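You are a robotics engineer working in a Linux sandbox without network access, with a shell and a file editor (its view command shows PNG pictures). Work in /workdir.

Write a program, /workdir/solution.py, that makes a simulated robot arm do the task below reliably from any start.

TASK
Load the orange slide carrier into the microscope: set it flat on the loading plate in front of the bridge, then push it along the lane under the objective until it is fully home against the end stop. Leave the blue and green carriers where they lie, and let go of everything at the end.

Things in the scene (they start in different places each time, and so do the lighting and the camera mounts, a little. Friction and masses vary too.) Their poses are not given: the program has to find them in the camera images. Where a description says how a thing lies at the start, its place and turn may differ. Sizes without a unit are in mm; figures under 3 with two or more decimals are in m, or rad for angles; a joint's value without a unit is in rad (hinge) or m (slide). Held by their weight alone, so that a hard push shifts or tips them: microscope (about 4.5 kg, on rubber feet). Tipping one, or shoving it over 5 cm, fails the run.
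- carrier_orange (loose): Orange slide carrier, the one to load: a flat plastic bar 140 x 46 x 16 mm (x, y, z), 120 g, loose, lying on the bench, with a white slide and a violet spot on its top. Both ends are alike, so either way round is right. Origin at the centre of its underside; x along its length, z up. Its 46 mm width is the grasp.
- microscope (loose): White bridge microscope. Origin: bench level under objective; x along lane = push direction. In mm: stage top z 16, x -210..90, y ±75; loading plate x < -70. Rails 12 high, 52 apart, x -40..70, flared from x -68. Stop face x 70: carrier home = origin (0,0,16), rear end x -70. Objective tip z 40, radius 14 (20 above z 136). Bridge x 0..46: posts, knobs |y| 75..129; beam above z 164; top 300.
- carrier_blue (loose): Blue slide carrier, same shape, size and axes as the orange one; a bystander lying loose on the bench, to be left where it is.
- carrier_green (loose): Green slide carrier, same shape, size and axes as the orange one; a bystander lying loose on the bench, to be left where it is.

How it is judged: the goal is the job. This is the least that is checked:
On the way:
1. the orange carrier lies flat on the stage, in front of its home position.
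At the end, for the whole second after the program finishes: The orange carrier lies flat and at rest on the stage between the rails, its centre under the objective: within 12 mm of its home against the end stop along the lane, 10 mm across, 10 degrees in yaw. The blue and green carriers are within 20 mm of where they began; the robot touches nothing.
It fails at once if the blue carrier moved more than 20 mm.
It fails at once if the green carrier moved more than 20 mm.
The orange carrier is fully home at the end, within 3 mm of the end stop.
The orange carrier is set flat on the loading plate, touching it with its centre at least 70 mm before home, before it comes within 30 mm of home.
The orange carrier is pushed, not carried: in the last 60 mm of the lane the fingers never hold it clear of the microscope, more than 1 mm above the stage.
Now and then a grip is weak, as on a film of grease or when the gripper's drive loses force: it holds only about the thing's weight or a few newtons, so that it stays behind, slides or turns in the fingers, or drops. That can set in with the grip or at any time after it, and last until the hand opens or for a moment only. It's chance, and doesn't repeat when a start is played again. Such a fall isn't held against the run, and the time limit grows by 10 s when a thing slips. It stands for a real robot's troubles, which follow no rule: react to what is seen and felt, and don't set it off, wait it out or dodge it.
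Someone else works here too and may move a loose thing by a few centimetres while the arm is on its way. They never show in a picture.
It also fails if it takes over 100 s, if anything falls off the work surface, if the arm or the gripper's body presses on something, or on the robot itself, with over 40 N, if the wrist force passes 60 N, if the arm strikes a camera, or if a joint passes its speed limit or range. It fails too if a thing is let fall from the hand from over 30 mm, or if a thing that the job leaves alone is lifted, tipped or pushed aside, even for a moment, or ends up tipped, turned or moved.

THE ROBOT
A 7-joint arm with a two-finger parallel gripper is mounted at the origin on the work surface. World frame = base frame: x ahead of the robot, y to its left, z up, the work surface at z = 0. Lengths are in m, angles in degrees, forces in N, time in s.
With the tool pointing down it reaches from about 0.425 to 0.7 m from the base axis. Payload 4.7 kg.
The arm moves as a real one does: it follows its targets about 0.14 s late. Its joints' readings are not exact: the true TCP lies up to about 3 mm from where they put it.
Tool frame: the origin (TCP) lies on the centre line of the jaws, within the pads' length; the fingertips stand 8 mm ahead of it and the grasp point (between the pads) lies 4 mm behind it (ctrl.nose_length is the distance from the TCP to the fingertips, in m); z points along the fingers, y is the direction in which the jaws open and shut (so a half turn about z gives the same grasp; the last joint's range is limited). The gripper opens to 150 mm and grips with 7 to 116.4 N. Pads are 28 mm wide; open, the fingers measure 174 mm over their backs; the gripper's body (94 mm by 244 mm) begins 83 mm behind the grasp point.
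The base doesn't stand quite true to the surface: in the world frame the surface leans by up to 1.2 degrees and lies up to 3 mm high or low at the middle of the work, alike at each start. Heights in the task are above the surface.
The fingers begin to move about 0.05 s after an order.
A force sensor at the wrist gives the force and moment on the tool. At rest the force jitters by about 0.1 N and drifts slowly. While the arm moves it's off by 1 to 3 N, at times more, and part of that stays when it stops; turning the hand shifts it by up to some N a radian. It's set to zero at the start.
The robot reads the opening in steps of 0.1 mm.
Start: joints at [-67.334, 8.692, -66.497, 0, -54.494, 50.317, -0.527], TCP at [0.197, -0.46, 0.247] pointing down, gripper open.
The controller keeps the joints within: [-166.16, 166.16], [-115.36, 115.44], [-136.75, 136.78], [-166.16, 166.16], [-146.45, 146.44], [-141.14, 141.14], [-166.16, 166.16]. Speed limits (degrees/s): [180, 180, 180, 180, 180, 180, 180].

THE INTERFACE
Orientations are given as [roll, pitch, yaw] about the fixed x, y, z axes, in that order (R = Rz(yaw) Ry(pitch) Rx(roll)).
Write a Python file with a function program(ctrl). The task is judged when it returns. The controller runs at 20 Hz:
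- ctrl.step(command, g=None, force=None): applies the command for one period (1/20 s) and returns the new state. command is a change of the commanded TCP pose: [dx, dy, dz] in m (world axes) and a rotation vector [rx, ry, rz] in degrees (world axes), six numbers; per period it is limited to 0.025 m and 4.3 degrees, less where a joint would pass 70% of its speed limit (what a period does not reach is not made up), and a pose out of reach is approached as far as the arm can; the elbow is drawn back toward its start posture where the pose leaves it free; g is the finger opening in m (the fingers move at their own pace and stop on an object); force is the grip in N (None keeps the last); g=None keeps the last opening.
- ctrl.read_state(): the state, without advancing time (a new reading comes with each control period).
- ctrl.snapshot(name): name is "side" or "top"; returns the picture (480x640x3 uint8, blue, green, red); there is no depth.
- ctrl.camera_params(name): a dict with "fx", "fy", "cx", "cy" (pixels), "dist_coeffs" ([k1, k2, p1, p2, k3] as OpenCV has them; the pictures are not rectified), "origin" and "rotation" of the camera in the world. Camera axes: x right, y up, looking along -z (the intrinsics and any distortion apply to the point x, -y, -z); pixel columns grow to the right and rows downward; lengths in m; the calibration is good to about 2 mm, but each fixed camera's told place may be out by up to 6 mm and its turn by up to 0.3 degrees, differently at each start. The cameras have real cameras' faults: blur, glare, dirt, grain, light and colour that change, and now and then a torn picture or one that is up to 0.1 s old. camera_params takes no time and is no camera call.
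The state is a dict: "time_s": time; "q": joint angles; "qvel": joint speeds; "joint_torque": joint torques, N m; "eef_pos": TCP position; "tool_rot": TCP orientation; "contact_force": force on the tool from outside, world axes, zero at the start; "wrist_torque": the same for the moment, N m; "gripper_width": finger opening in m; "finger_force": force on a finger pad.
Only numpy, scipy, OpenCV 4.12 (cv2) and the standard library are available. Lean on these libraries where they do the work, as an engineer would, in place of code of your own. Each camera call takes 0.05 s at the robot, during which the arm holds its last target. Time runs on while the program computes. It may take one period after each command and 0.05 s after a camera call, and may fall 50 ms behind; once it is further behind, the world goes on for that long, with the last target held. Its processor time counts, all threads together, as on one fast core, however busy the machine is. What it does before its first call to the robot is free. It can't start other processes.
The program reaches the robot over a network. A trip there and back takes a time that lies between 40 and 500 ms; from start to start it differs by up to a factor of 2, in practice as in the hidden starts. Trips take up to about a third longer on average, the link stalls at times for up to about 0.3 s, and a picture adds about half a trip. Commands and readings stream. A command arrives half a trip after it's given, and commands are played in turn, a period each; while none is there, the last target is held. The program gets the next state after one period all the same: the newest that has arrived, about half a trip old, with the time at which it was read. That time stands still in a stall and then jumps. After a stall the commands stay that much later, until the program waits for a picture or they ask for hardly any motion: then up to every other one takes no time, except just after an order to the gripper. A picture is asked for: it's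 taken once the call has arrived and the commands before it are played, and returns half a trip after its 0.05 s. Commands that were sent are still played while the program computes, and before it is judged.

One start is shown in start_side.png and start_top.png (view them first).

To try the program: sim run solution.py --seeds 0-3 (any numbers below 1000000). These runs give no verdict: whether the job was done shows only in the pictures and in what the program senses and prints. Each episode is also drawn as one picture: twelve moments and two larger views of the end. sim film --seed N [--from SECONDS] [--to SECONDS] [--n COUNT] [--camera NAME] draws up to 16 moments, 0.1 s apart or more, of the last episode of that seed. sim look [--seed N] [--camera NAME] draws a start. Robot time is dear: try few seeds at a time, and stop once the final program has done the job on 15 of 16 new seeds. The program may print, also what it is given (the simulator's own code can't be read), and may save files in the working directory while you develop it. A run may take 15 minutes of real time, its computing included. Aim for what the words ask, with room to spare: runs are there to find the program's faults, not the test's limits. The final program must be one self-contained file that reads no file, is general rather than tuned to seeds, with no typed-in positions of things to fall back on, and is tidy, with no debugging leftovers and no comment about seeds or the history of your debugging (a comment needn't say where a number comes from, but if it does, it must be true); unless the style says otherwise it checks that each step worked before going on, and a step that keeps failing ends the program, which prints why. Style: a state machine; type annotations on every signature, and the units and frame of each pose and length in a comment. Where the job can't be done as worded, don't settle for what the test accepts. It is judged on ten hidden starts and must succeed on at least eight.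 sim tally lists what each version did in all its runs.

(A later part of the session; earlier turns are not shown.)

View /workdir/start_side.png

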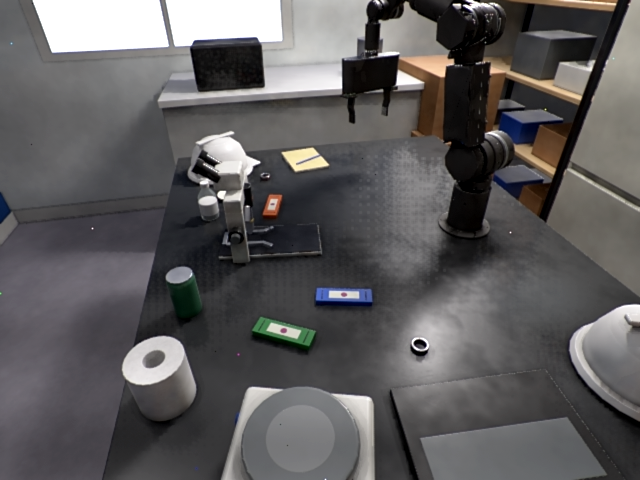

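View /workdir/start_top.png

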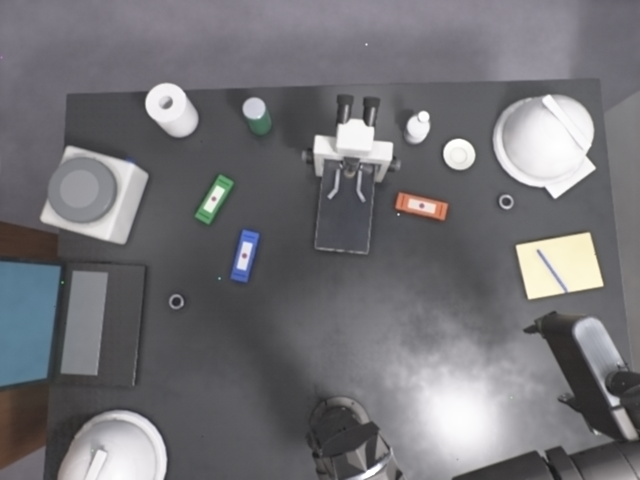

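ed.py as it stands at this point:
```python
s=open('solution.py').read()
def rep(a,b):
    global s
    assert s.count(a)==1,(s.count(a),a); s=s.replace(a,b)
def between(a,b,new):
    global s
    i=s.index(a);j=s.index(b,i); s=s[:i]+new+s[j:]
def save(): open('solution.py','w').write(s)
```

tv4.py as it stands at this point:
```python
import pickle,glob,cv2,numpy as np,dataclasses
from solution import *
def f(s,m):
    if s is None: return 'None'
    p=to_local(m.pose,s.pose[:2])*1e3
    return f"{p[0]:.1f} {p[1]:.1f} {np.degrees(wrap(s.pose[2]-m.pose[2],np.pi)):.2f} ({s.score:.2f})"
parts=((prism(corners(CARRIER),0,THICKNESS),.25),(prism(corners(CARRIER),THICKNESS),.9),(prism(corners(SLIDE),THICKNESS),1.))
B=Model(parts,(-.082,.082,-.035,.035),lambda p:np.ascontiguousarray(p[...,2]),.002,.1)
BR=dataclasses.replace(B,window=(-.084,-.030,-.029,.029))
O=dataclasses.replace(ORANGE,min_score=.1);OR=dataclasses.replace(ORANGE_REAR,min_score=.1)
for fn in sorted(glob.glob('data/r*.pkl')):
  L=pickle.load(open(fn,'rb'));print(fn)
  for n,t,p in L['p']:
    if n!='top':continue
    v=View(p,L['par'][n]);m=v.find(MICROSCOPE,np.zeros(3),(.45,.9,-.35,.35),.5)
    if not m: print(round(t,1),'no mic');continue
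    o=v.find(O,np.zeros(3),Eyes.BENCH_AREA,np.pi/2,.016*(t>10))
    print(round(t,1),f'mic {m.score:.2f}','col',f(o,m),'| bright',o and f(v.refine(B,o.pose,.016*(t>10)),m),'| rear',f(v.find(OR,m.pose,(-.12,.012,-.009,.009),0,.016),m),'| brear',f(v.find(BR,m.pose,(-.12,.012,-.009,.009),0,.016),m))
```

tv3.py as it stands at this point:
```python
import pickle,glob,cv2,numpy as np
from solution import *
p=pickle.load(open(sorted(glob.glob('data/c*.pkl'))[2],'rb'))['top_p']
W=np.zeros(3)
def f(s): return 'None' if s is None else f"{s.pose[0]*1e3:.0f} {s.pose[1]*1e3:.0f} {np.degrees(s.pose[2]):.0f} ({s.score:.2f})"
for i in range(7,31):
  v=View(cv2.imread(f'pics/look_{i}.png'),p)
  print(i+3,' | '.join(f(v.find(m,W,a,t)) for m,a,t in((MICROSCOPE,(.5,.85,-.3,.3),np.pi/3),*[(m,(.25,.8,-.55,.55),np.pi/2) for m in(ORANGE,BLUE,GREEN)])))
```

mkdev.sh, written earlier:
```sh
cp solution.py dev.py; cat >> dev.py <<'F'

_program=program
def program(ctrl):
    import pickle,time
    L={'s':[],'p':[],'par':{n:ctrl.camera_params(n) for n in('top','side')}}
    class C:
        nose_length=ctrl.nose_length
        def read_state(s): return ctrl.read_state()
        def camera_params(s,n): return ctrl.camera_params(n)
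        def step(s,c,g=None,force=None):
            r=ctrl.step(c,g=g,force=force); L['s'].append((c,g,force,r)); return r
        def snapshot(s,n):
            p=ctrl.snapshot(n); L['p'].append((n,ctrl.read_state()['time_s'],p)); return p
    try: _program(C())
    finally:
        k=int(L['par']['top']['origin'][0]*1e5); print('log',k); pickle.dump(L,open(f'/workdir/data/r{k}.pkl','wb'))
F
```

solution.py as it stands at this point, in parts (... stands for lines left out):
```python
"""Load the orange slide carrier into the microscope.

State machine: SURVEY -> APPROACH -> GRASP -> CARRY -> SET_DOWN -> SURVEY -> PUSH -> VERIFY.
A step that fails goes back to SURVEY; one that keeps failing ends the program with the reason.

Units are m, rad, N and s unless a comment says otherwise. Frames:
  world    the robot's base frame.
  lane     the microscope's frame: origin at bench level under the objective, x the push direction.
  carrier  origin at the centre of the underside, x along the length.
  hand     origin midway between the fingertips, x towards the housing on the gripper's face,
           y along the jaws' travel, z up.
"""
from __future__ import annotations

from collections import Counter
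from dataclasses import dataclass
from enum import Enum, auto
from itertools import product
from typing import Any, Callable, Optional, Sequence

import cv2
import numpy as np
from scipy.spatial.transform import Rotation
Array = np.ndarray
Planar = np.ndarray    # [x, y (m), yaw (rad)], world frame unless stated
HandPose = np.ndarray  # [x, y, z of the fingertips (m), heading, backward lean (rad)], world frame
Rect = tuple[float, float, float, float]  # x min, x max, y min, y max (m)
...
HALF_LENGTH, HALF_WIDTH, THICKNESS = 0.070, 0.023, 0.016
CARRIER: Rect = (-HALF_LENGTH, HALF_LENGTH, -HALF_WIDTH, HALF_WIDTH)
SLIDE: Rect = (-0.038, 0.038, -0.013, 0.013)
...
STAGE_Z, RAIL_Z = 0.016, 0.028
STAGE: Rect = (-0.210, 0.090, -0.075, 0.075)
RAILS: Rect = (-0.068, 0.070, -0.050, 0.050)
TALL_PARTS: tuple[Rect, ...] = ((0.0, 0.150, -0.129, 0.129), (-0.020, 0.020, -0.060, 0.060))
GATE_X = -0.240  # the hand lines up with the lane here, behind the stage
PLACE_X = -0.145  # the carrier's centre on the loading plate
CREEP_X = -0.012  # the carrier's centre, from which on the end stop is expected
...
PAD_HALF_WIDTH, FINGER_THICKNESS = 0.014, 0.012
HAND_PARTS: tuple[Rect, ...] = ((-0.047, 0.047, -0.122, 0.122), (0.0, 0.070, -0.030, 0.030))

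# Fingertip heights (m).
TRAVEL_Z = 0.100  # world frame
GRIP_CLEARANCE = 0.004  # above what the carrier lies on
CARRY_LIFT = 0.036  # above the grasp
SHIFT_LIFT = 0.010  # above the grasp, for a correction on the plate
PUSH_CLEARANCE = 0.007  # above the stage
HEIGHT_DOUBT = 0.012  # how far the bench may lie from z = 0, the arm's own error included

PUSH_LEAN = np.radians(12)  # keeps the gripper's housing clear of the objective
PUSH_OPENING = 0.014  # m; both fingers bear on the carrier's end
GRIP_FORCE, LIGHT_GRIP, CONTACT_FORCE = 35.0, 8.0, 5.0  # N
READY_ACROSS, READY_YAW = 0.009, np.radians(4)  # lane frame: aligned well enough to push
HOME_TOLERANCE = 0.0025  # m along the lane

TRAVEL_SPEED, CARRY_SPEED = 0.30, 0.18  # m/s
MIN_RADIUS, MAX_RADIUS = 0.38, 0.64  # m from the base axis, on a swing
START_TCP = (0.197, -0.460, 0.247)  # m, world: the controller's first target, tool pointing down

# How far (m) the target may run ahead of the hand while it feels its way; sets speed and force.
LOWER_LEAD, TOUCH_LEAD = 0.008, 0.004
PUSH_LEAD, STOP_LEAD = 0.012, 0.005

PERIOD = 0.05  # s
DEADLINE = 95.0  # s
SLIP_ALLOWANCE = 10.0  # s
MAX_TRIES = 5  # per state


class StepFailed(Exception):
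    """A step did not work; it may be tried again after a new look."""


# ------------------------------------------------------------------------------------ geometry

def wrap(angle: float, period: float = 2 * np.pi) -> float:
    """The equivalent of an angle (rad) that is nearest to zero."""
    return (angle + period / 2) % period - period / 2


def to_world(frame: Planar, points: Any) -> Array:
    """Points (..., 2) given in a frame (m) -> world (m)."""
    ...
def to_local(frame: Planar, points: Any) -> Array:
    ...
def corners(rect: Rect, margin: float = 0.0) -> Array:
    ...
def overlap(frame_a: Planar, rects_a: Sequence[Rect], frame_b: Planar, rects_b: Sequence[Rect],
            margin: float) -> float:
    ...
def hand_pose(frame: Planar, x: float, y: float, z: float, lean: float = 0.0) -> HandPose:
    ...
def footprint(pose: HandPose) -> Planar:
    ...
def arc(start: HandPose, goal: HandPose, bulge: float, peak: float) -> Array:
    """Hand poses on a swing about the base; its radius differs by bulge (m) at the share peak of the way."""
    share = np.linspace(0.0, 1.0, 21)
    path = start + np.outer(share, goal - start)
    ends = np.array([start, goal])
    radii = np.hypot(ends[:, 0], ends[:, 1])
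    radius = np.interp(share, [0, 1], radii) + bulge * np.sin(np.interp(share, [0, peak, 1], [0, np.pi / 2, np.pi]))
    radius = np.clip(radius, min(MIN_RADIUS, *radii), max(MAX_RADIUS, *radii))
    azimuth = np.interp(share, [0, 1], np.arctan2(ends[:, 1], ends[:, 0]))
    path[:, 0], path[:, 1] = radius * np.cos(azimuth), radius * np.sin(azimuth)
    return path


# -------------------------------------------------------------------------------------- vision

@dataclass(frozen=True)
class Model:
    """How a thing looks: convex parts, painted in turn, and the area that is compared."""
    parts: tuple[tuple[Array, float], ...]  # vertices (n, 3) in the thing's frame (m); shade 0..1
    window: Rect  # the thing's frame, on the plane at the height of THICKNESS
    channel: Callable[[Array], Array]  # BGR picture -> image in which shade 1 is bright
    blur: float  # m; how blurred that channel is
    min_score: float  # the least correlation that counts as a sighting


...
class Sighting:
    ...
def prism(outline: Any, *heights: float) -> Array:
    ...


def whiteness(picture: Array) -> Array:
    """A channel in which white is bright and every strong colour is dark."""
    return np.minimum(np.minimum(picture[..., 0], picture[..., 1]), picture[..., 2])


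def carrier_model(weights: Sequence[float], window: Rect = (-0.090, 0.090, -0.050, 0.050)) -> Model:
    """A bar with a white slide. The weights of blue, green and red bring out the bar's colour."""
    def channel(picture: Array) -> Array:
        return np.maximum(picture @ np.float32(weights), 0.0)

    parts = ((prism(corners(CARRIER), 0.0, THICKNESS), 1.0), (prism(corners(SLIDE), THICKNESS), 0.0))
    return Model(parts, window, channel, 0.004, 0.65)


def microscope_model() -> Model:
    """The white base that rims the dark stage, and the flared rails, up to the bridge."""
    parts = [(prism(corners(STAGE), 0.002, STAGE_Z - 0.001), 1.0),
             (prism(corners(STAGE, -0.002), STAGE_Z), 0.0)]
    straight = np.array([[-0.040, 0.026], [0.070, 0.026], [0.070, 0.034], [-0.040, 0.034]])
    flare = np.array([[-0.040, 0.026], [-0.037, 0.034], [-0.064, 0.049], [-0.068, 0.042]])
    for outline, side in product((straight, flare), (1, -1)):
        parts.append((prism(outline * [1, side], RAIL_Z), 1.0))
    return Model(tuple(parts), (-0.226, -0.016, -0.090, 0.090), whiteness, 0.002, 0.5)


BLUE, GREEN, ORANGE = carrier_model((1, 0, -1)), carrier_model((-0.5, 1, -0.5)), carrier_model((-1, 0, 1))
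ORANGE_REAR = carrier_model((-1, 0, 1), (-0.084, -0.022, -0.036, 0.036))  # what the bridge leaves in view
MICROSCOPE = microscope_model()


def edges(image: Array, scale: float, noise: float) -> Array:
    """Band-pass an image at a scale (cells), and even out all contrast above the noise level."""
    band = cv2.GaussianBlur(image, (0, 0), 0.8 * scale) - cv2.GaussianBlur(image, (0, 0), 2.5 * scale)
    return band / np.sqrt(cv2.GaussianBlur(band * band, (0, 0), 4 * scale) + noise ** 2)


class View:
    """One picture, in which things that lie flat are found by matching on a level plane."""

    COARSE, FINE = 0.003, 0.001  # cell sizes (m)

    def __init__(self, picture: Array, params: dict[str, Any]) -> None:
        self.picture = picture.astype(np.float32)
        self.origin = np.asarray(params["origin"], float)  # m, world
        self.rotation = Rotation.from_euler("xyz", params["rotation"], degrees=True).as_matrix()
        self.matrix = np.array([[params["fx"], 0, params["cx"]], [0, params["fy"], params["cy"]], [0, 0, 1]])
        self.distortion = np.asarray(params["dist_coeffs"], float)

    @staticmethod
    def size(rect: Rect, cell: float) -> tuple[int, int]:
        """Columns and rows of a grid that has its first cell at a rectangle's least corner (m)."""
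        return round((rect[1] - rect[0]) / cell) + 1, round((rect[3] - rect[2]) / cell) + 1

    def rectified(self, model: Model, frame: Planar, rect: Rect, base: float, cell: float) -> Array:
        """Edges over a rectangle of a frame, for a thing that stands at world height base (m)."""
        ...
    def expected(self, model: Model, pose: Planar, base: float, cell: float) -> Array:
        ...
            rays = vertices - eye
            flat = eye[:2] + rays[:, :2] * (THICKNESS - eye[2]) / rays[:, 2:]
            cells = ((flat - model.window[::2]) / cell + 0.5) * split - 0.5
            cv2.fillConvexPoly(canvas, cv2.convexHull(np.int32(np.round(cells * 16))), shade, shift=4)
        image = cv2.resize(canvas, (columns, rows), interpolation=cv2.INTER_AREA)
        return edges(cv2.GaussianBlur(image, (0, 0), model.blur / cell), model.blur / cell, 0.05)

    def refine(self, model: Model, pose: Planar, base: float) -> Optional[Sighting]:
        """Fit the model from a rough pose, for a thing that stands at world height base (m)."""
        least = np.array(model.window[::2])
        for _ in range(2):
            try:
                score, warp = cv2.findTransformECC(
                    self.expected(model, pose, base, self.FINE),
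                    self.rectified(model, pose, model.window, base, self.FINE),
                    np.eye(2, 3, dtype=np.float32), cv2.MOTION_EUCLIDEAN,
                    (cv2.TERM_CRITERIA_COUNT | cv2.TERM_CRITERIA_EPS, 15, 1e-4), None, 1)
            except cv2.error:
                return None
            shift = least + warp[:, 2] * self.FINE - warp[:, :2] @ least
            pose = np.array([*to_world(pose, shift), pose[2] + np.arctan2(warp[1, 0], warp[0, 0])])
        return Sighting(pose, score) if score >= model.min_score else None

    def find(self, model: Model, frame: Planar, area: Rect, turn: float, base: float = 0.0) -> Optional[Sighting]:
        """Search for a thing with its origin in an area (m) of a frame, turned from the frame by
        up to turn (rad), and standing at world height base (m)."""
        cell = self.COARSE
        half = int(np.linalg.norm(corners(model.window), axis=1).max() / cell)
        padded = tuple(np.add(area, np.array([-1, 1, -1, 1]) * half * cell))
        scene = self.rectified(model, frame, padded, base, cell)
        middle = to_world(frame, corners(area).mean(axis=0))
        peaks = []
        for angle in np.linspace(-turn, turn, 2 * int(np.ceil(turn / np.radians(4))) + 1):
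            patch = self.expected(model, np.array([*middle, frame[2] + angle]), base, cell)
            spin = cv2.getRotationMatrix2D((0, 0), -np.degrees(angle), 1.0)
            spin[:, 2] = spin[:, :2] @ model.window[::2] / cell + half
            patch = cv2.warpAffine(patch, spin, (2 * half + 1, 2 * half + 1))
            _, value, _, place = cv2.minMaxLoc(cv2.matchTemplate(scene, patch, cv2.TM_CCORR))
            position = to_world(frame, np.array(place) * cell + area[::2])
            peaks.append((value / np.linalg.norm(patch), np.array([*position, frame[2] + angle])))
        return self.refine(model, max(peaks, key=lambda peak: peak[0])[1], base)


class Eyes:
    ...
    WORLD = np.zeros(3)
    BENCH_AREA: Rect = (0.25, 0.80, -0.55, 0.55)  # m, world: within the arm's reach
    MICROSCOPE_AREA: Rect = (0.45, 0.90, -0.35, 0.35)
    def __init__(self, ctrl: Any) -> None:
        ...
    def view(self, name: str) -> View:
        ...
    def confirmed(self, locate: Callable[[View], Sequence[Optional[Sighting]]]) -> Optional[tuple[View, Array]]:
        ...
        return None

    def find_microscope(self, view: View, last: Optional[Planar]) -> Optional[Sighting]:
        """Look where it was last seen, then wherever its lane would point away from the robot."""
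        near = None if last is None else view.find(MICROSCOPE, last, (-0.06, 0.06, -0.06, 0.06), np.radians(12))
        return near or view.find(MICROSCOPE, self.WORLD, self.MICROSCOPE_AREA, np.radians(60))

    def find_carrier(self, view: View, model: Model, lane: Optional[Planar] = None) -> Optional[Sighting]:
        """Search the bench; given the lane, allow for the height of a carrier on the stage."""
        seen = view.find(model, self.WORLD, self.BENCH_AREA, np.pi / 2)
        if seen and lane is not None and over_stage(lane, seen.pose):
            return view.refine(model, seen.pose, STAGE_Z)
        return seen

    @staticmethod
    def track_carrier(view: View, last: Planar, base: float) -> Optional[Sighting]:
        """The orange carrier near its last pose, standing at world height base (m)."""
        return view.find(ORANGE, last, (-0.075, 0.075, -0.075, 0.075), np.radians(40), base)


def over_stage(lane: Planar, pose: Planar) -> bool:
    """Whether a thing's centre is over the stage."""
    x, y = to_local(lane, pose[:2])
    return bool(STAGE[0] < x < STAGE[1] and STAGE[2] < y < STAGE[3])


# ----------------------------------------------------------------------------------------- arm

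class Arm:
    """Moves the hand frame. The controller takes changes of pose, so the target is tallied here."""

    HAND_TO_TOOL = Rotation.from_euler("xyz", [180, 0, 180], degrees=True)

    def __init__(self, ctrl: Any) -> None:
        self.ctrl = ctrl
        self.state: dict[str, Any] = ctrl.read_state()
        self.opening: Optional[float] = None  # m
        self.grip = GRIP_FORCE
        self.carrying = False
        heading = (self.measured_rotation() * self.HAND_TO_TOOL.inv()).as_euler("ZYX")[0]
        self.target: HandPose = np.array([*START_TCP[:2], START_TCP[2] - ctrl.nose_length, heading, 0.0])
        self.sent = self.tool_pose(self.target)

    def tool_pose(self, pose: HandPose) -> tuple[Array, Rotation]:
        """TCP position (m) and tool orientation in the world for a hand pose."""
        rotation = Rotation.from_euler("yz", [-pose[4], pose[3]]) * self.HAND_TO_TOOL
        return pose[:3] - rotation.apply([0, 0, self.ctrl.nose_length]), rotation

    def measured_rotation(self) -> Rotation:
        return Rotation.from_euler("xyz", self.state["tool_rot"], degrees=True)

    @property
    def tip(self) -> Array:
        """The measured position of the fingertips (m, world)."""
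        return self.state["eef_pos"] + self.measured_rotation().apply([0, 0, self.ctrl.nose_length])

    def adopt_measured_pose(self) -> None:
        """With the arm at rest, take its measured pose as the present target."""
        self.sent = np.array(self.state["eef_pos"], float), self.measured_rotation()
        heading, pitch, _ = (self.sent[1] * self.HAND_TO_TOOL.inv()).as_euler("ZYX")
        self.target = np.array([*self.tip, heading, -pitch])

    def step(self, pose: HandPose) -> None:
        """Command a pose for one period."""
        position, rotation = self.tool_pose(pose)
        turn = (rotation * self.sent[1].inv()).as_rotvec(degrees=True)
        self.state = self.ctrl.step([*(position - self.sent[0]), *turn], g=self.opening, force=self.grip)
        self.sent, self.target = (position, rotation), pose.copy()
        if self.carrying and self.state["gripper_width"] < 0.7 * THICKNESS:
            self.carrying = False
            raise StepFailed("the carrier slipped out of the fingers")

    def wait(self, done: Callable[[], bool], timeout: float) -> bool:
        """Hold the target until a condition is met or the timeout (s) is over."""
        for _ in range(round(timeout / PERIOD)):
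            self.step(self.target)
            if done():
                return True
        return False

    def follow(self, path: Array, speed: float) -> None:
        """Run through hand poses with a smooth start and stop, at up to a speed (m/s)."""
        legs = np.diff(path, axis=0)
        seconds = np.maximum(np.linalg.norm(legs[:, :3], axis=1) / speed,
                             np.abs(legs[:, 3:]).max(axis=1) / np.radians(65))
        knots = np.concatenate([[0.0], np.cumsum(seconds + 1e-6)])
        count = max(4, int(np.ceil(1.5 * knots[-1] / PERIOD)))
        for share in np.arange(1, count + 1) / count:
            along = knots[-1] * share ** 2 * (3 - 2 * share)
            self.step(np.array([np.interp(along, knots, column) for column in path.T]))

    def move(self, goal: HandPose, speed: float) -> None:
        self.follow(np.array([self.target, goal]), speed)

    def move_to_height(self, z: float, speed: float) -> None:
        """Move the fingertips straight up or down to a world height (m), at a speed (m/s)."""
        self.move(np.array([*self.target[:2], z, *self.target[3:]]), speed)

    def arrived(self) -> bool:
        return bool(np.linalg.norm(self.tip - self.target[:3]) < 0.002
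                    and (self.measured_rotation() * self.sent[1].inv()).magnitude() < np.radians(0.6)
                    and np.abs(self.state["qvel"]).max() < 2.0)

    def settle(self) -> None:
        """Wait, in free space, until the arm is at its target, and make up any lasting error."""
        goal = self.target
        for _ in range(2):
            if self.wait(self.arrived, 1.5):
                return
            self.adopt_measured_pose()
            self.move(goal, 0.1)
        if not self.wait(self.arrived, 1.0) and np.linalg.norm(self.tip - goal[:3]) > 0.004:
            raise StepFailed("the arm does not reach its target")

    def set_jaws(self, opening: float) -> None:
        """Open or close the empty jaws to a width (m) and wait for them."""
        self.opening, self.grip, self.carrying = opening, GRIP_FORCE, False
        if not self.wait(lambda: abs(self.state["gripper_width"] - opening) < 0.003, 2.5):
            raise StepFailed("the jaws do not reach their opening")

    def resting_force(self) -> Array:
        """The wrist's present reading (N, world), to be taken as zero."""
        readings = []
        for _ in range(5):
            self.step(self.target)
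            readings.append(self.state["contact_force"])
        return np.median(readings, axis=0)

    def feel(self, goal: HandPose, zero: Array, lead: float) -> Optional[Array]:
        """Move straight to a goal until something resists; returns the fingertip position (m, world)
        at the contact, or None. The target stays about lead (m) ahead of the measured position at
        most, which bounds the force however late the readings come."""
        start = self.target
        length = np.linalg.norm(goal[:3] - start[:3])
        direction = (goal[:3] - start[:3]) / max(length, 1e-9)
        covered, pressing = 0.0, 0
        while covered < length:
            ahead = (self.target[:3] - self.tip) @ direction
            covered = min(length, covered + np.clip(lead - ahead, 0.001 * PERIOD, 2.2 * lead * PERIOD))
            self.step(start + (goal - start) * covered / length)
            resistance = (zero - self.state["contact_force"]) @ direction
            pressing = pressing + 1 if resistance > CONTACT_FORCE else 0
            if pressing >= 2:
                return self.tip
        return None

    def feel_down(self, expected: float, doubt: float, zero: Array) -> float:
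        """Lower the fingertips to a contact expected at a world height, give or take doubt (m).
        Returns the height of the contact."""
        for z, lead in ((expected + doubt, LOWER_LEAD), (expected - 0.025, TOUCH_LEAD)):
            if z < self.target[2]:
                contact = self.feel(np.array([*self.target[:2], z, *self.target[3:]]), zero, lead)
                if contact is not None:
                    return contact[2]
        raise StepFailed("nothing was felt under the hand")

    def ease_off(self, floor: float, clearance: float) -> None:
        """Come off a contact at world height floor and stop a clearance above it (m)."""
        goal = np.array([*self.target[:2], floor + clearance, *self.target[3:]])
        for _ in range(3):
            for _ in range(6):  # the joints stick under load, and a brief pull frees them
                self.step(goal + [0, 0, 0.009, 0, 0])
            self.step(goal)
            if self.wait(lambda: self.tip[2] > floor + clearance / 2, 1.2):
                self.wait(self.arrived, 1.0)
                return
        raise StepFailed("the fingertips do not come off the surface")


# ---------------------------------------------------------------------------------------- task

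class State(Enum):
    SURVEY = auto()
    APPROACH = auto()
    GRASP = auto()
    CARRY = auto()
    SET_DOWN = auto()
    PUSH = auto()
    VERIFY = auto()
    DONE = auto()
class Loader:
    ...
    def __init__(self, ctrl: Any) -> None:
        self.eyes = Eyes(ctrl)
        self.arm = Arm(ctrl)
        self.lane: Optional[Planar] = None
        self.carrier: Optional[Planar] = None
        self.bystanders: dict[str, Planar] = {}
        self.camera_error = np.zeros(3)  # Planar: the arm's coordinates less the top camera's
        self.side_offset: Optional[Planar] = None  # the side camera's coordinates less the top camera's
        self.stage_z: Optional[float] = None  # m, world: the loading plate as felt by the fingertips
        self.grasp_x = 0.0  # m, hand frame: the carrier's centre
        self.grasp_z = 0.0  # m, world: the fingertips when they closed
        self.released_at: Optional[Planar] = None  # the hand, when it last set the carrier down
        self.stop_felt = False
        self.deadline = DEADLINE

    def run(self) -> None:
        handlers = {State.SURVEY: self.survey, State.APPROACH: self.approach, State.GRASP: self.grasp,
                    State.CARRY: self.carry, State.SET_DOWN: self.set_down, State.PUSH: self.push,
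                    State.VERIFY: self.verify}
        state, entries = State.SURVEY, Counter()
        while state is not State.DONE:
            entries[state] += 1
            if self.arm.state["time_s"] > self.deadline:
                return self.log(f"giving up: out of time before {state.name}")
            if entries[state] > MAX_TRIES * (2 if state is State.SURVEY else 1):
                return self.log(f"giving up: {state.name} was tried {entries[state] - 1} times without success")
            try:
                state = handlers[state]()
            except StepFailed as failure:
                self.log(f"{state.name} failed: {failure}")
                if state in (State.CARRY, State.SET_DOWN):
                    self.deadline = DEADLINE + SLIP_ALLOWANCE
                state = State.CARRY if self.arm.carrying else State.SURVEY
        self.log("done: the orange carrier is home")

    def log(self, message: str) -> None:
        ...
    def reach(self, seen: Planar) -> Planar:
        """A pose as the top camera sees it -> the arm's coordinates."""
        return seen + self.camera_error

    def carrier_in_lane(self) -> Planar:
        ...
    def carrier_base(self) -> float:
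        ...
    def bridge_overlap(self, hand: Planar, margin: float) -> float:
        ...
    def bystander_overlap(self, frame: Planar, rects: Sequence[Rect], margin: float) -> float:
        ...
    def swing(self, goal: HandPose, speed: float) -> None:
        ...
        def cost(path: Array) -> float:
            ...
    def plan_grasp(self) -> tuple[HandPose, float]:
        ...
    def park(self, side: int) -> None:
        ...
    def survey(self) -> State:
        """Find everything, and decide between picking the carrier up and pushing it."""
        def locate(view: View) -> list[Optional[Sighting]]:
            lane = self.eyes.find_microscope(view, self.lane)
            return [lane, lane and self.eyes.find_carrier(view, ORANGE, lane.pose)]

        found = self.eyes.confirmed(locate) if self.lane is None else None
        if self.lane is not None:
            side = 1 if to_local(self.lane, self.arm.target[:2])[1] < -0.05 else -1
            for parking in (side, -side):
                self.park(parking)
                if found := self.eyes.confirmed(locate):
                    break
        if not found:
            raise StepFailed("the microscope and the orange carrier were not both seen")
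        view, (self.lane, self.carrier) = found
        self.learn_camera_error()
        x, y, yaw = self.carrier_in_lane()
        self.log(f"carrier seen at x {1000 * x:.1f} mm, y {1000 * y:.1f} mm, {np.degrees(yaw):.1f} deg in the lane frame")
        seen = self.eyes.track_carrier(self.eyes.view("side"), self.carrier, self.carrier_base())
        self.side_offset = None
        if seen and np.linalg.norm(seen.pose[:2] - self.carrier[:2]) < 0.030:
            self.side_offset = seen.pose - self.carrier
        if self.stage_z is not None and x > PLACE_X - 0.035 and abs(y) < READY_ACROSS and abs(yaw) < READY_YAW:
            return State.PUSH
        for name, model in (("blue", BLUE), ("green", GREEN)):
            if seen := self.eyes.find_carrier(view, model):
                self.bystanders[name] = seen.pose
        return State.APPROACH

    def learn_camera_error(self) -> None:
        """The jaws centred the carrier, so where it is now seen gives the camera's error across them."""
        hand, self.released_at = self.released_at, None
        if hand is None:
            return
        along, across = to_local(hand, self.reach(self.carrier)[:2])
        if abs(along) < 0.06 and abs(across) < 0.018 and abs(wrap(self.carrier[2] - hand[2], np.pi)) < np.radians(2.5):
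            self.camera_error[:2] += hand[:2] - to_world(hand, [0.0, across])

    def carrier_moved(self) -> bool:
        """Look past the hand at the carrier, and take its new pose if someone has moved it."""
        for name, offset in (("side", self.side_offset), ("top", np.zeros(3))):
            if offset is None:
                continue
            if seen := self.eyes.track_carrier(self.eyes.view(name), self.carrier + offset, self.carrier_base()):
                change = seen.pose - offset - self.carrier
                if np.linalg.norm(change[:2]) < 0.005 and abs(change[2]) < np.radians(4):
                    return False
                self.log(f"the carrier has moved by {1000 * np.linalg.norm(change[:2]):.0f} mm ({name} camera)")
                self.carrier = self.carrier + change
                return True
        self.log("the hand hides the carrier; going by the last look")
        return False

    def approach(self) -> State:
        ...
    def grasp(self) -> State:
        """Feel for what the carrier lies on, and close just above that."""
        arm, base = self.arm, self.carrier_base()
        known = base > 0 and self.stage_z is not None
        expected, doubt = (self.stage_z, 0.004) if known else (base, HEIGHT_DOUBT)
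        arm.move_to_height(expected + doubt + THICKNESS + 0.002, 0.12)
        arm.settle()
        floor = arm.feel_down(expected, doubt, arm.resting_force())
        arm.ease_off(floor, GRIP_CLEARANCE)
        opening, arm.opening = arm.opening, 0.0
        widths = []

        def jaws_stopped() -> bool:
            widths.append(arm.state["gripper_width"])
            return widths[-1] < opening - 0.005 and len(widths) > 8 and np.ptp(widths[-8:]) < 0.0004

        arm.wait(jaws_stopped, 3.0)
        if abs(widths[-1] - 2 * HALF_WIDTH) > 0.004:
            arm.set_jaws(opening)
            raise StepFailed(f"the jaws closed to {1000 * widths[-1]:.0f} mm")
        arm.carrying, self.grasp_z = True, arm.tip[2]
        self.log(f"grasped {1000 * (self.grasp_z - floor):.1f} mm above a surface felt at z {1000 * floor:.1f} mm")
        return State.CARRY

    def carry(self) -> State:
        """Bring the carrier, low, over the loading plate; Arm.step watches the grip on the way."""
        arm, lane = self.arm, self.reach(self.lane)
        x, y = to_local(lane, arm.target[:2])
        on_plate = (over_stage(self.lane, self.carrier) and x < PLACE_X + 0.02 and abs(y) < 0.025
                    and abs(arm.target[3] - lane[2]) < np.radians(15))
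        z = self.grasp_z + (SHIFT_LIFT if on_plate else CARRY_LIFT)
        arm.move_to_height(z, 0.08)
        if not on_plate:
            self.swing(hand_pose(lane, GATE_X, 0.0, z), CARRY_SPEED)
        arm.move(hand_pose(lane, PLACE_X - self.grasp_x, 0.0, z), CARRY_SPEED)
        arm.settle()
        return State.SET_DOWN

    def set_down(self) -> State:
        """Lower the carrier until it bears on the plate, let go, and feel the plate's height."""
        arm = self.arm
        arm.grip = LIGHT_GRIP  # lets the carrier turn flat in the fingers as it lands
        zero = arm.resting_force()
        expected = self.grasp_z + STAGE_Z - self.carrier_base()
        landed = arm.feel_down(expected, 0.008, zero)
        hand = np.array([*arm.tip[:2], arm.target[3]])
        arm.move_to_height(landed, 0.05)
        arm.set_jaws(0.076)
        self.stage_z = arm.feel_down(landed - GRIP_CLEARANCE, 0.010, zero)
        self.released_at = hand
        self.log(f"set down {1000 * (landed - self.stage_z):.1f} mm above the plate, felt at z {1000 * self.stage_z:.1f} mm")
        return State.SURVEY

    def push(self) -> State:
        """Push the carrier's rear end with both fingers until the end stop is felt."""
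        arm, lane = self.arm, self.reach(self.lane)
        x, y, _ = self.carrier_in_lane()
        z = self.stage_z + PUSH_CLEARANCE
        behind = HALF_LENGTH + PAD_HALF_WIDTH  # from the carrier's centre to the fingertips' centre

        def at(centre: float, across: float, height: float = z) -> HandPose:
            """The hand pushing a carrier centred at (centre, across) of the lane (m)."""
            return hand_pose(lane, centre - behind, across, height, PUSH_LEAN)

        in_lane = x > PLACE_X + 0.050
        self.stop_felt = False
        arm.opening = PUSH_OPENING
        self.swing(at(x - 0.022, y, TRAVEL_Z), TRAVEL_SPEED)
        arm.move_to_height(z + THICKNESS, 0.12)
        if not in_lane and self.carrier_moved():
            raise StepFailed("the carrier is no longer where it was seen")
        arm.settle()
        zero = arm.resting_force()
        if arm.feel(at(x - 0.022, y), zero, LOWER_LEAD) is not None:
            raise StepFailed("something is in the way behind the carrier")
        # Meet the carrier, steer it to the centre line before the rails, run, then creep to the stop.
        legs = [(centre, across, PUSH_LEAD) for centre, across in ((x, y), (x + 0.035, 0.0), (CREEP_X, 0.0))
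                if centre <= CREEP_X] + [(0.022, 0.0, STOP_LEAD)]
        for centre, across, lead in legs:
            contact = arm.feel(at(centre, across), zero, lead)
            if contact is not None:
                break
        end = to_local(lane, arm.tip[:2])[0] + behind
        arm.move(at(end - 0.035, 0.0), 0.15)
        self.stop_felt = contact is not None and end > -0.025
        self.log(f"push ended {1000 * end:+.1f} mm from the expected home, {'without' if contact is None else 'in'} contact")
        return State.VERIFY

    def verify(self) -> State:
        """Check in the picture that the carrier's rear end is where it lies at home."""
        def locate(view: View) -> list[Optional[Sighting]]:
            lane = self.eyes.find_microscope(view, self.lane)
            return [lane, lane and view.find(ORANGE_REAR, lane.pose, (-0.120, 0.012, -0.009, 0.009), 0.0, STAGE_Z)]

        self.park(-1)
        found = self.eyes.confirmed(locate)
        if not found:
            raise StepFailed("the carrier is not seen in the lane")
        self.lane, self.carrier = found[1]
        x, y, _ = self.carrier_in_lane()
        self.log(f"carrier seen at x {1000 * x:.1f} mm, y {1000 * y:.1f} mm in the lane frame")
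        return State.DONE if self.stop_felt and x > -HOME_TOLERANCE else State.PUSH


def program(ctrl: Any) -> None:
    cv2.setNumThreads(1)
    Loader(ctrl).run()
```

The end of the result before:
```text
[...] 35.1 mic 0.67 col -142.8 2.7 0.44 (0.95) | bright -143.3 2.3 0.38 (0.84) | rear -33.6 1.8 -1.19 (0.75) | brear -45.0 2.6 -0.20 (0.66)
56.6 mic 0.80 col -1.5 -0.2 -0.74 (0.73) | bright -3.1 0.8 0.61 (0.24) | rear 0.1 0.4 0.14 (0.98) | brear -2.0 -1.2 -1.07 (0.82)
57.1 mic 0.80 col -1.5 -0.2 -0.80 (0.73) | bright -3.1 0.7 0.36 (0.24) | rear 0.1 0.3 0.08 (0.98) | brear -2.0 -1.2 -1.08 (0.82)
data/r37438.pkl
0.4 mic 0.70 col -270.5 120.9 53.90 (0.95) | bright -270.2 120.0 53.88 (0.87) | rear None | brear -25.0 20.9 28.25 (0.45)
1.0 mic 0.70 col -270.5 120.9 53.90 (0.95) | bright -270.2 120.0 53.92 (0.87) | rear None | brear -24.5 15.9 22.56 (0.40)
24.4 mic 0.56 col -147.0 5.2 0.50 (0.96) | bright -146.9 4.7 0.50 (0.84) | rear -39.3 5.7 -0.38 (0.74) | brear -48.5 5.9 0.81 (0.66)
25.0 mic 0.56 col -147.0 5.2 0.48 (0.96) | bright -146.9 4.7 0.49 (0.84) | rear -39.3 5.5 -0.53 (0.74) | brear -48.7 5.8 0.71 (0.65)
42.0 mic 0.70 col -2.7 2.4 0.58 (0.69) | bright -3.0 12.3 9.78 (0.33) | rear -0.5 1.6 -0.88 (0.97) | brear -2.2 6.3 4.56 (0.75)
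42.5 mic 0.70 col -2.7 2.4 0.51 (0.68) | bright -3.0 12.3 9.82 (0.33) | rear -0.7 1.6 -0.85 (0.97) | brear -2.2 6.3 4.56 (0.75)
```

```bash
cd /workdir; cat > e2.py <<'E'
from ed import *
rep('''SURVEY -> PUSH -> VERIFY.
A step''','''SURVEY -> ALIGN -> PUSH
-> VERIFY. The cameras' error is more than the rails' play, so the carrier is set down first, then
seen against the microscope in one picture, and centred on the lane by the jaws if it is off.
A step''')
rep("from dataclasses import dataclass","from dataclasses import dataclass, replace")
rep("SHIFT_LIFT = 0.010  # above the grasp, for a correction on the plate\n","")
rep("PUSH_OPENING = 0.014","PUSH_OPENING = 0.022")
rep("LOWER_LEAD, TOUCH_LEAD = 0.008, 0.004","LOWER_LEAD, TOUCH_LEAD = 0.005, 0.003")
between("READY_ACROSS, READY_YAW","HOME_TOLERANCE",'''
# The carrier's offset (m) and turn (rad) from the lane's centre line, up to which it ...
PUSHABLE = (0.0012, np.radians(1.2))  # ... enters the rails without touching them
ALIGNABLE = (0.016, np.radians(10))  # ... fits between the open jaws
''')
rep("CREEP_X =","ENTERED_X = -0.080  # the carrier's centre, from which on the rails guide it\nCREEP_X =")
rep("DEADLINE = 95.0","DEADLINE = 97.0")
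rep('''after a new look."""
''','''after a new look."""


class OutOfTime(Exception):
    """The time allowed is used up."""
''')
rep('''    min_score: float  # the least correlation that counts as a sighting
''','''    min_score: float  # the least correlation that counts as a sighting
    blind: Optional[Rect] = None  # part of the window that other things may cover
''')
rep("whiteness, 0.002, 0.5)","whiteness, 0.002, 0.5, (-0.226, -0.080, -0.050, 0.050))")
between("def carrier_model(","def microscope_model",'''def redness(picture: Array) -> Array:
    """A channel in which orange and white are equally bright."""
    return np.ascontiguousarray(picture[..., 2])


def carrier_model(weights: Sequence[float]) -> Model:
    """A bar with a white slide. The weights of blue, green and red bring out the bar's colour."""
    def channel(picture: Array) -> Array:
        return np.maximum(picture @ np.float32(weights), 0.0)

    parts = ((prism(corners(CARRIER), 0.0, THICKNESS), 1.0), (prism(corners(SLIDE), THICKNESS), 0.0))
    return Model(parts, (-0.090, 0.090, -0.050, 0.050), channel, 0.004, 0.65)


''')
between("ORANGE_REAR =","MICROSCOPE = micro",'''ORANGE_FAINT = replace(ORANGE, min_score=0.35)  # a candidate only
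ORANGE_REAR = replace(ORANGE, window=(-0.084, -0.022, -0.036, 0.036), min_score=0.78)  # clear of the bridge
ORANGE_BLEACHED = Model(((prism(corners(CARRIER), 0.0, THICKNESS), 0.25), (prism(corners(CARRIER), THICKNESS), 1.0)),
                        (-0.082, 0.082, -0.035, 0.035), redness, 0.002, 0.72)  # in glare: a plain bright bar
''')
rep('''    def refine(self''','''    def weights(self, model: Model, cell: float) -> Array:
        """One over the model's window, fading to zero in its blind part."""
        weights = np.ones(self.size(model.window, cell)[::-1], np.float32)
        if model.blind is not None:
            cv2.fillConvexPoly(weights, np.int32((corners(model.blind) - model.window[::2]) / cell), 0.0)
        return cv2.GaussianBlur(weights, (0, 0), 0.003 / cell)

    def refine(self''')
rep("        least = np.array(model.window[::2])\n","        least, weights = np.array(model.window[::2]), self.weights(model, self.FINE)\n")
rep("                    self.expected(model, pose, base, self.FINE),","                    weights * self.expected(model, pose, base, self.FINE),")
rep("                    self.rectified(model, pose, model","                    weights * self.rectified(model, pose, model")
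rep("        peaks = []\n","        weights, peaks = self.weights(model, cell), []\n")
rep("patch = self.expected(","patch = weights * self.expected(")
between("    def find_carrier(","    @staticmethod\n    def track",'''    def find_carrier(self, view: View, model: Model) -> Optional[Sighting]:
        return view.find(model, self.WORLD, self.BENCH_AREA, np.pi / 2)

    def find_orange(self, view: View, lane: Planar) -> Optional[Sighting]:
        """The orange carrier on the bench or the stage, fitted by colour or by brightness."""
        rough = self.find_carrier(view, ORANGE_FAINT)
        if rough is None:
            return None
        base = STAGE_Z if over_stage(lane, rough.pose) else 0.0
        fits = [view.refine(model, rough.pose, base) for model in (ORANGE, ORANGE_BLEACHED)]
        return max(filter(None, fits), key=lambda fit: fit.score, default=None)

''')
rep("self.eyes.find_carrier(view, ORANGE, lane.pose)","self.eyes.find_orange(view, lane.pose)")
rep('''        self.carrying = False
        heading =''','''        self.carrying = False
        self.deadline = DEADLINE
        heading =''')
rep('''        if self.carrying and self.state["gripper_width"] < 0.7 * THICKNESS:
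            self.carrying = False
''','''        if self.state["time_s"] > self.deadline:
            raise OutOfTime
        if self.carrying and self.state["gripper_width"] < 0.7 * THICKNESS:
            self.carrying, self.deadline = False, DEADLINE + SLIP_ALLOWANCE
''')
rep('''    def resting_force''','''    def close_on_carrier(self) -> None:
        """Close the jaws, and open them again unless they stop at the carrier's width."""
        opening, self.opening = self.opening, 0.0
        widths = []

        def stopped() -> bool:
            widths.append(self.state["gripper_width"])
            return widths[-1] < opening - 0.005 and len(widths) > 8 and np.ptp(widths[-8:]) < 0.0004

        self.wait(stopped, 3.0)
        if abs(widths[-1] - 2 * HALF_WIDTH) > 0.004:
            self.set_jaws(opening)
            raise StepFailed(f"the jaws closed to {1000 * widths[-1]:.0f} mm")

    def resting_force''')
between("        opening, arm.opening = arm.opening, 0.0","        arm.carrying, self.grasp_z","        arm.close_on_carrier()\n")
rep("    SET_DOWN = auto()\n","    SET_DOWN = auto()\n    ALIGN = auto()\n")
rep("        self.camera_error = np.zeros(3)  # Planar: the arm's coordinates less the top camera's\n",
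"""        self.camera_error = np.zeros(2)  # m, world: the arm's coordinates less the top camera's
        self.heading_error = 0.0  # rad: the hand's heading less that of a carrier squared by the jaws
""")
rep('''        self.stop_felt = False
        self.deadline = DEADLINE
''','''        self.stops: list[Optional[float]] = []  # m, lane frame: where each push met resistance
''')
between("        handlers = {","    def log(",'''        handlers = {State.SURVEY: self.survey, State.APPROACH: self.approach, State.GRASP: self.grasp,
                    State.CARRY: self.carry, State.SET_DOWN: self.set_down, State.ALIGN: self.align,
                    State.PUSH: self.push, State.VERIFY: self.verify}
        state, entries = State.SURVEY, Counter()
        while state is not State.DONE:
            if entries[state] >= MAX_TRIES * (2 if state is State.SURVEY else 1):
                self.log(f"giving up: {state.name} was tried {entries[state]} times and the job is not done")
                return
            entries[state] += 1
            try:
                state = handlers[state]()
            except StepFailed as failure:
                self.log(f"{state.name} failed: {failure}")
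                state = State.CARRY if self.arm.carrying else State.SURVEY
            except OutOfTime:
                self.log(f"giving up: out of time in {state.name}")
                return
        self.log("done: the orange carrier is home")

''')
rep('''        return seen + self.camera_error
''','''        return seen + [*self.camera_error, 0.0]

    def on_lane(self, x: float, y: float, z: float, lean: float = 0.0) -> HandPose:
        """The hand at (x, y) of the lane frame and at world height z (m), square to the lane."""
        return hand_pose(self.reach(self.lane), x, y, z, lean) + [0, 0, 0, self.heading_error, 0]
''')
rep('''"""Find everything, and decide between picking the carrier up and pushing it."""''','''"""Find everything, and decide whether to pick the carrier up, to align it or to push it."""''')
between("        if self.stage_z is not None and x >",'        for name, model in (("blue"','''        if self.stage_z is not None and PLACE_X - 0.045 < x and abs(y) < ALIGNABLE[0] and abs(yaw) < ALIGNABLE[1]:
            straight = abs(y + HALF_LENGTH * yaw) < PUSHABLE[0] and abs(yaw) < PUSHABLE[1]
            return State.PUSH if straight or x > ENTERED_X else State.ALIGN
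''')
between("        along, across = to_local(hand","    def carrier_moved",'''        along, across = to_local(hand, self.reach(self.carrier)[:2])
        turn = wrap(hand[2] - self.carrier[2], np.pi)
        if abs(along) < 0.06 and abs(across) < 0.018 and abs(turn) < np.radians(2):
            self.camera_error += hand[:2] - to_world(hand, [0.0, across])
            self.heading_error = turn

''')
rep("gives the camera's error across them.","gives the errors across them and in heading.")
between("        arm, lane = self.arm, self.reach(self.lane)\n        x, y = to_local","        arm.settle()\n        return State.SET_DOWN",'''        arm, z = self.arm, self.grasp_z + CARRY_LIFT
        arm.move_to_height(z, 0.08)
        self.swing(self.on_lane(GATE_X, 0.0, z), CARRY_SPEED)
        arm.move(self.on_lane(PLACE_X - self.grasp_x, 0.0, z), CARRY_SPEED)
''')
rep("        arm.grip = LIGHT_GRIP  # lets the carrier turn flat in the fingers as it lands\n","")
rep('''        landed = arm.feel_down(expected, 0.008, zero)
''','''        landed = arm.feel_down(expected, 0.006, zero)
        if landed > expected + 0.010:  # one end hangs low: a light grip lets the carrier turn flat
            arm.grip = LIGHT_GRIP
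            arm.wait(lambda: arm.tip[2] < landed - 0.001, 1.0)
            landed = arm.feel_down(expected, 0.006, zero)
''')
between("    def push(self)","def program(",'''    def lower_beside_carrier(self, goal: HandPose) -> Array:
        """Lower the hand to a pose just above the stage, where nothing should be in the way.
        Returns the wrist's resting force (N, world)."""
        arm = self.arm
        arm.move_to_height(self.stage_z + THICKNESS + 0.006, 0.12)
        arm.settle()
        zero = arm.resting_force()
        if arm.feel(goal, zero, LOWER_LEAD) is not None:
            raise StepFailed("something is in the fingers' way")
        arm.wait(arm.arrived, 0.5)
        return zero

    def align(self) -> State:
        """Close the jaws on the lane's centre line, which slides the carrier onto it."""
        arm, x = self.arm, self.carrier_in_lane()[0]
        hand_x = min(x, PLACE_X + 0.020)  # clear of the rails
        z = self.stage_z + GRIP_CLEARANCE + 0.001
        arm.opening = 0.100
        self.swing(self.on_lane(hand_x, 0.0, self.stage_z + 0.060), TRAVEL_SPEED)
        if self.carrier_moved():
            raise StepFailed("the carrier is no longer where it was seen")
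        self.lower_beside_carrier(self.on_lane(hand_x, 0.0, z))
        arm.close_on_carrier()
        if x > hand_x:  # its front is in the rails' mouth: draw it back onto the plate
            arm.move(self.on_lane(hand_x + PLACE_X - x, 0.0, z), 0.04)
            arm.wait(arm.arrived, 1.5)
            x = PLACE_X
        arm.set_jaws(0.076)
        arm.move_to_height(self.stage_z + 0.040, 0.12)
        if not arm.wait(lambda: arm.tip[2] > self.stage_z + THICKNESS + 0.008, 2.0):
            raise StepFailed("the hand does not rise")
        self.carrier = np.array([*to_world(self.lane, [x, 0.0]), self.lane[2]])
        self.log("carrier centred on the lane")
        return State.PUSH

    def push(self) -> State:
        """Push the carrier's rear end with both fingers until the end stop is felt."""
        arm, x = self.arm, self.carrier_in_lane()[0]
        behind = HALF_LENGTH + PAD_HALF_WIDTH  # m from the carrier's centre to the fingertips' centre

        def pushing(centre: float, height: float = PUSH_CLEARANCE) -> HandPose:
            """The hand behind a carrier centred at an x of the lane, at a height above the stage (m)."""
            return self.on_lane(centre - behind, 0.0, self.stage_z + height, PUSH_LEAN)

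        start = min(x, 0.0) - 0.024
        arm.opening = PUSH_OPENING
        self.swing(pushing(start, 0.040), TRAVEL_SPEED)
        if x < ENTERED_X and self.carrier_moved():
            raise StepFailed("the carrier is no longer where it was seen")
        zero = self.lower_beside_carrier(pushing(start))
        contact = arm.feel(pushing(CREEP_X), zero, PUSH_LEAD)
        if contact is None:
            contact = arm.feel(pushing(STOP_DOUBT), zero, STOP_LEAD)
        end = to_local(self.reach(self.lane), arm.tip[:2])[0] + behind
        arm.move(pushing(end - 0.035), 0.15)
        self.stops.append(None if contact is None else end)
        self.log(f"push ended {1000 * end:+.1f} mm from the expected home, {'without' if contact is None else 'in'} contact")
        return State.VERIFY

    def verify(self) -> State:
        """The carrier is home if the stop was felt and the picture agrees."""
        def locate(view: View) -> list[Optional[Sighting]]:
            lane = self.eyes.find_microscope(view, self.lane)
            return [lane, lane and view.find(ORANGE_REAR, lane.pose, (-0.180, 0.012, -0.009, 0.009), 0.0, STAGE_Z)]

        self.park(-1)
        found = self.eyes.confirmed(locate)
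        if not found:
            raise StepFailed("the carrier is not seen in the lane")
        self.lane, self.carrier = found[1]
        x, y, yaw = self.carrier_in_lane()
        self.log(f"carrier seen at x {1000 * x:.1f} mm, y {1000 * y:.1f} mm in the lane frame")
        if x < ENTERED_X:  # a corner caught on a rail: aim a little towards the other one
            towards = -np.copysign(0.0015, y + HALF_LENGTH * yaw)
            self.camera_error += to_world(self.lane, [0.0, towards]) - self.lane[:2]
            return State.ALIGN
        before, stop = [None, *self.stops][-2:]
        if stop is None or stop < -STOP_DOUBT:
            return State.PUSH
        repeated = before is not None and abs(stop - before) < 0.0015  # outweighs a picture spoilt by glare
        return State.DONE if x > -HOME_TOLERANCE * (3 if repeated else 1) else State.PUSH


''')
rep("HOME_TOLERANCE = 0.0025  # m along the lane","HOME_TOLERANCE = 0.002  # m along the lane, in the picture\nSTOP_DOUBT = 0.022  # m along the lane: how far from where it is seen the arm may find the end stop")
rep("                change = seen.pose - offset - self.carrier\n","                change = seen.pose - offset - self.carrier\n")
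save()
E
python3 e2.py && sh mkdev.sh && python3 tv4.py | cut -c1-60 | awk 'NR%2' && python3 tv3.py | cut -c1-28 | tr '\n' ' ' && sim run dev.py --seeds 1-4
```

```text
data/r34048.pkl
1.0 mic 0.67 col -102.0 310.9 -13.50 (0.96) | bright -103.3 
27.6 mic 0.64 col -142.6 10.5 0.60 (0.98) | bright -143.2 11
41.7 mic 0.65 col -146.3 5.3 -0.09 (0.98) | bright -146.7 5.
54.0 mic 0.61 col -109.3 -0.3 2.63 (0.97) | bright -110.6 0.
63.6 mic 0.61 col -108.5 -2.6 4.48 (0.97) | bright -109.8 -2
73.3 mic 0.61 col -96.0 -5.3 4.27 (0.97) | bright -97.5 -4.6
89.6 mic 0.61 col -1.9 -2.7 0.80 (0.73) | bright -5.2 -11.3 
data/r34572.pkl
0.8 mic 0.77 col -145.0 421.8 85.96 (0.93) | bright -145.3 4
26.4 mic 0.75 col -146.8 -0.3 0.59 (0.96) | bright -146.6 0.
42.6 mic 0.71 col -0.2 0.1 0.04 (0.76) | bright -1.7 -6.4 -5
0.3 mic 0.82 col 10.9 -275.0 3.15 (0.85) | bright 10.3 -274.
3.7 mic 0.79 col 10.9 -275.3 3.67 (0.51) | bright 9.2 -272.0
22.5 mic 0.77 col -148.0 -0.4 0.69 (0.94) | bright -147.0 -0
38.7 mic 0.72 col 2.4 1.2 1.19 (0.63) | bright -6.0 -0.9 -0.
data/r35873.pkl
0.8 mic 0.84 col -82.3 208.7 -49.46 (0.97) | bright -82.9 20
7.1 mic 0.86 col -81.8 208.7 -49.57 (0.97) | bright -82.4 20
35.1 mic 0.81 col -142.5 2.7 0.44 (0.95) | bright -143.0 2.3
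57.1 mic 0.77 col -1.7 -0.2 -0.80 (0.73) | bright -3.3 0.7 0
0.4 mic 0.66 col -270.5 120.9 53.89 (0.95) | bright -270.3 1
24.4 mic 0.71 col -147.4 5.2 0.50 (0.96) | bright -147.3 4.7
42.0 mic 0.66 col -2.8 2.4 0.57 (0.69) | bright -3.2 12.3 9.
10 695 10 -11 (0.84) | 633 3 11 615 -108 -11 (0.81) | 571 12 697 103 -9 (0.78) | 519 3 13 715 74 -6 (0.79) | 465 35 14 708 9 6 (0.80) | 679 320  15 631 -41 -12 (0.78) | 589  16 602 -89 -4 (0.83) | 412 1 17 667 -23 -5 (0.84) | 333 - 18 678 54 -12 (0.79) | 625 - 19 569 136 -11 (0.68) | 326  20 632 -0 -1 (0.86) | 535 36 21 671 -17 -10 (0.81) | 617  22 705 -20 3 (0.74) | 538 40 23 697 -31 -11 (0.66) | 456  24 590 83 -2 (0.83) | 398 38 25 733 53 -3 (0.73) | 628 27 26 625 24 2 (0.84) | 514 -24 27 717 75 -6 (0.81) | 585 29 28 629 -8 -12 (0.77) | 530 - 29 701 95 -5 (0.78) | 614 -2 30 646 -78 3 (0.82) | 396 21 31 672 1 -3 (0.81) | 418 -19 32 647 137 -4 (0.77) | 575 3 33 646 -96 -8 (0.75) | 477 - seed 1: ran (58.34 s, 0.8 s of it while the program computed)
  peaks (forces smoothed over 0.04 s; joint_speed as a share of its limit): {'wrist_N': 21.38, 'joint_speed': 0.41}
  printed:
    [  1.2 s] carrier seen at x -101.9 mm, y 310.9 mm, -13.5 deg in the lane frame
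       lane [ 6.728e+02 -3.000e-01  1.020e+01] car [517.2 287.4  -3.3] side [ 7.3 -4.2  0.4] ['blue', 'green']
    [ 15.7 s] grasped 4.9 mm above a surface felt at z -4.0 mm
    [ 26.0 s] set down 4.9 mm above the plate, felt at z 16.9 mm
    [ 29.8 s] carrier seen at x -143.0 mm, y 10.7 mm, 0.4 deg in the lane frame
       lane [ 6.731e+02 -5.000e-01  1.030e+01] car [530.5 -15.4  10.6] side None ['blue', 'green']
    [ 32.3 s] the hand hides the carrier; going by the last look
    [ 38.1 s] carrier centred on the lane
    [ 53.3 s] push ended +6.4 mm from the expected home, in contact
    [ 56.9 s] carrier seen at x -0.8 mm, y 1.6 mm in the lane frame
    [ 56.9 s] done: the orange carrier is home
    log 34048
seed 2: ran (60.3 s, 0.78 s of it while the program computed)
  peaks (forces smoothed over 0.04 s; joint_speed as a share of its limit): {'wrist_N': 19.49, 'joint_speed': 0.42}; upsets: ['carrier_orange was moved 19 mm at 5.6 s']
  printed:
    [  1.3 s] carrier seen at x -192.6 mm, y 196.1 mm, 3.4 deg in the lane frame
       lane [701.   43.3  -9.4] car [542.8 268.1  -6. ] side [1.4 9.3 0.2] ['blue', 'green']
    [  6.8 s] the carrier has moved by 18 mm (side camera)
    [ 17.0 s] grasped 5.4 mm above a surface felt at z -3.8 mm
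    [ 26.9 s] set down 5.5 mm above the plate, felt at z 15.4 mm
    [ 30.6 s] carrier seen at x -146.0 mm, y 1.8 mm, 0.9 deg in the lane frame
       lane [701.2  43.2  -9.4] car [557.5  68.7  -8.5] side [-0.1  8.3  0.1] ['blue', 'green']
    [ 39.8 s] carrier centred on the lane
    [ 55.0 s] push ended -3.1 mm from the expected home, in contact
    [ 58.7 s] carrier seen at x 0.4 mm, y 0.2 mm in the lane frame
    [ 58.7 s] done: the orange carrier is home
    log 35179
seed 3: ran (42.23 s, 0.72 s of it while the program computed)
  peaks (forces smoothed over 0.04 s; joint_speed as a share of its limit): {'wrist_N': 19.32, 'joint_speed': 0.28}; upsets: ['carrier_orange was moved 25 mm at 2.7 s']
  printed:
    [  0.9 s] carrier seen at x -240.0 mm, y -233.3 mm, 37.7 deg in the lane frame
       lane [714.8 -79.6   1.8] car [ 482.3 -320.3   39.5] side [ -5.  -14.3   0.3] ['blue', 'green']
    [  4.3 s] the carrier has moved by 26 mm (side camera)
    [ 12.0 s] grasped 3.7 mm above a surface felt at z 5.1 mm
    [ 21.4 s] set down 8.8 mm above the plate, felt at z 17.6 mm
    [ 24.7 s] carrier seen at x -144.0 mm, y -1.7 mm, 0.8 deg in the lane frame
       lane [715.  -79.7   1.8] car [571.2 -86.    2.6] side [-3.1 -7.  -0.2] ['blue', 'green']
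    [ 37.6 s] push ended -0.5 mm from the expected home, in contact
    [ 40.8 s] carrier seen at x 0.1 mm, y -1.6 mm in the lane frame
    [ 40.8 s] done: the orange carrier is home
    log 36586
seed 4: ran (50.76 s, 0.78 s of it while the program computed)
  peaks (forces smoothed over 0.04 s; joint_speed as a share of its limit): {'wrist_N': 24.23, 'joint_speed': 0.41}
  printed:
    [  0.9 s] carrier seen at x -292.1 mm, y 186.0 mm, 71.9 deg in the lane frame
       lane [675.6 -32.7  -9.8] car [419.3 200.2  62.1] side [ 1.5 -1.5  0.4] ['blue', 'green']
    [ 13.8 s] grasped 3.7 mm above a surface felt at z -2.7 mm
    [ 22.2 s] set down 3.6 mm above the plate, felt at z 16.6 mm
    [ 25.4 s] carrier seen at x -151.0 mm, y 4.3 mm, 0.7 deg in the lane frame
       lane [675.9 -32.7  -9.7] car [527.7  -3.   -9.1] side [ 1.5 -4.1  1.4] ['blue', 'green']
    [ 32.6 s] carrier centred on the lane
    [ 46.3 s] push ended +4.8 mm from the expected home, in contact
    [ 49.3 s] carrier seen at x -0.9 mm, y 0.4 mm in the lane frame
    [ 49.3 s] done: the orange carrier is home
    log 34304
seed 1 drawn, picture: /workdir/pics/film_17_1.png
seed 2 drawn, picture: /workdir/pics/film_17_2.png
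seed 3 drawn, picture: /workdir/pics/film_17_3.png
seed 4 drawn, picture: /workdir/pics/film_17_4.png
4 run
```

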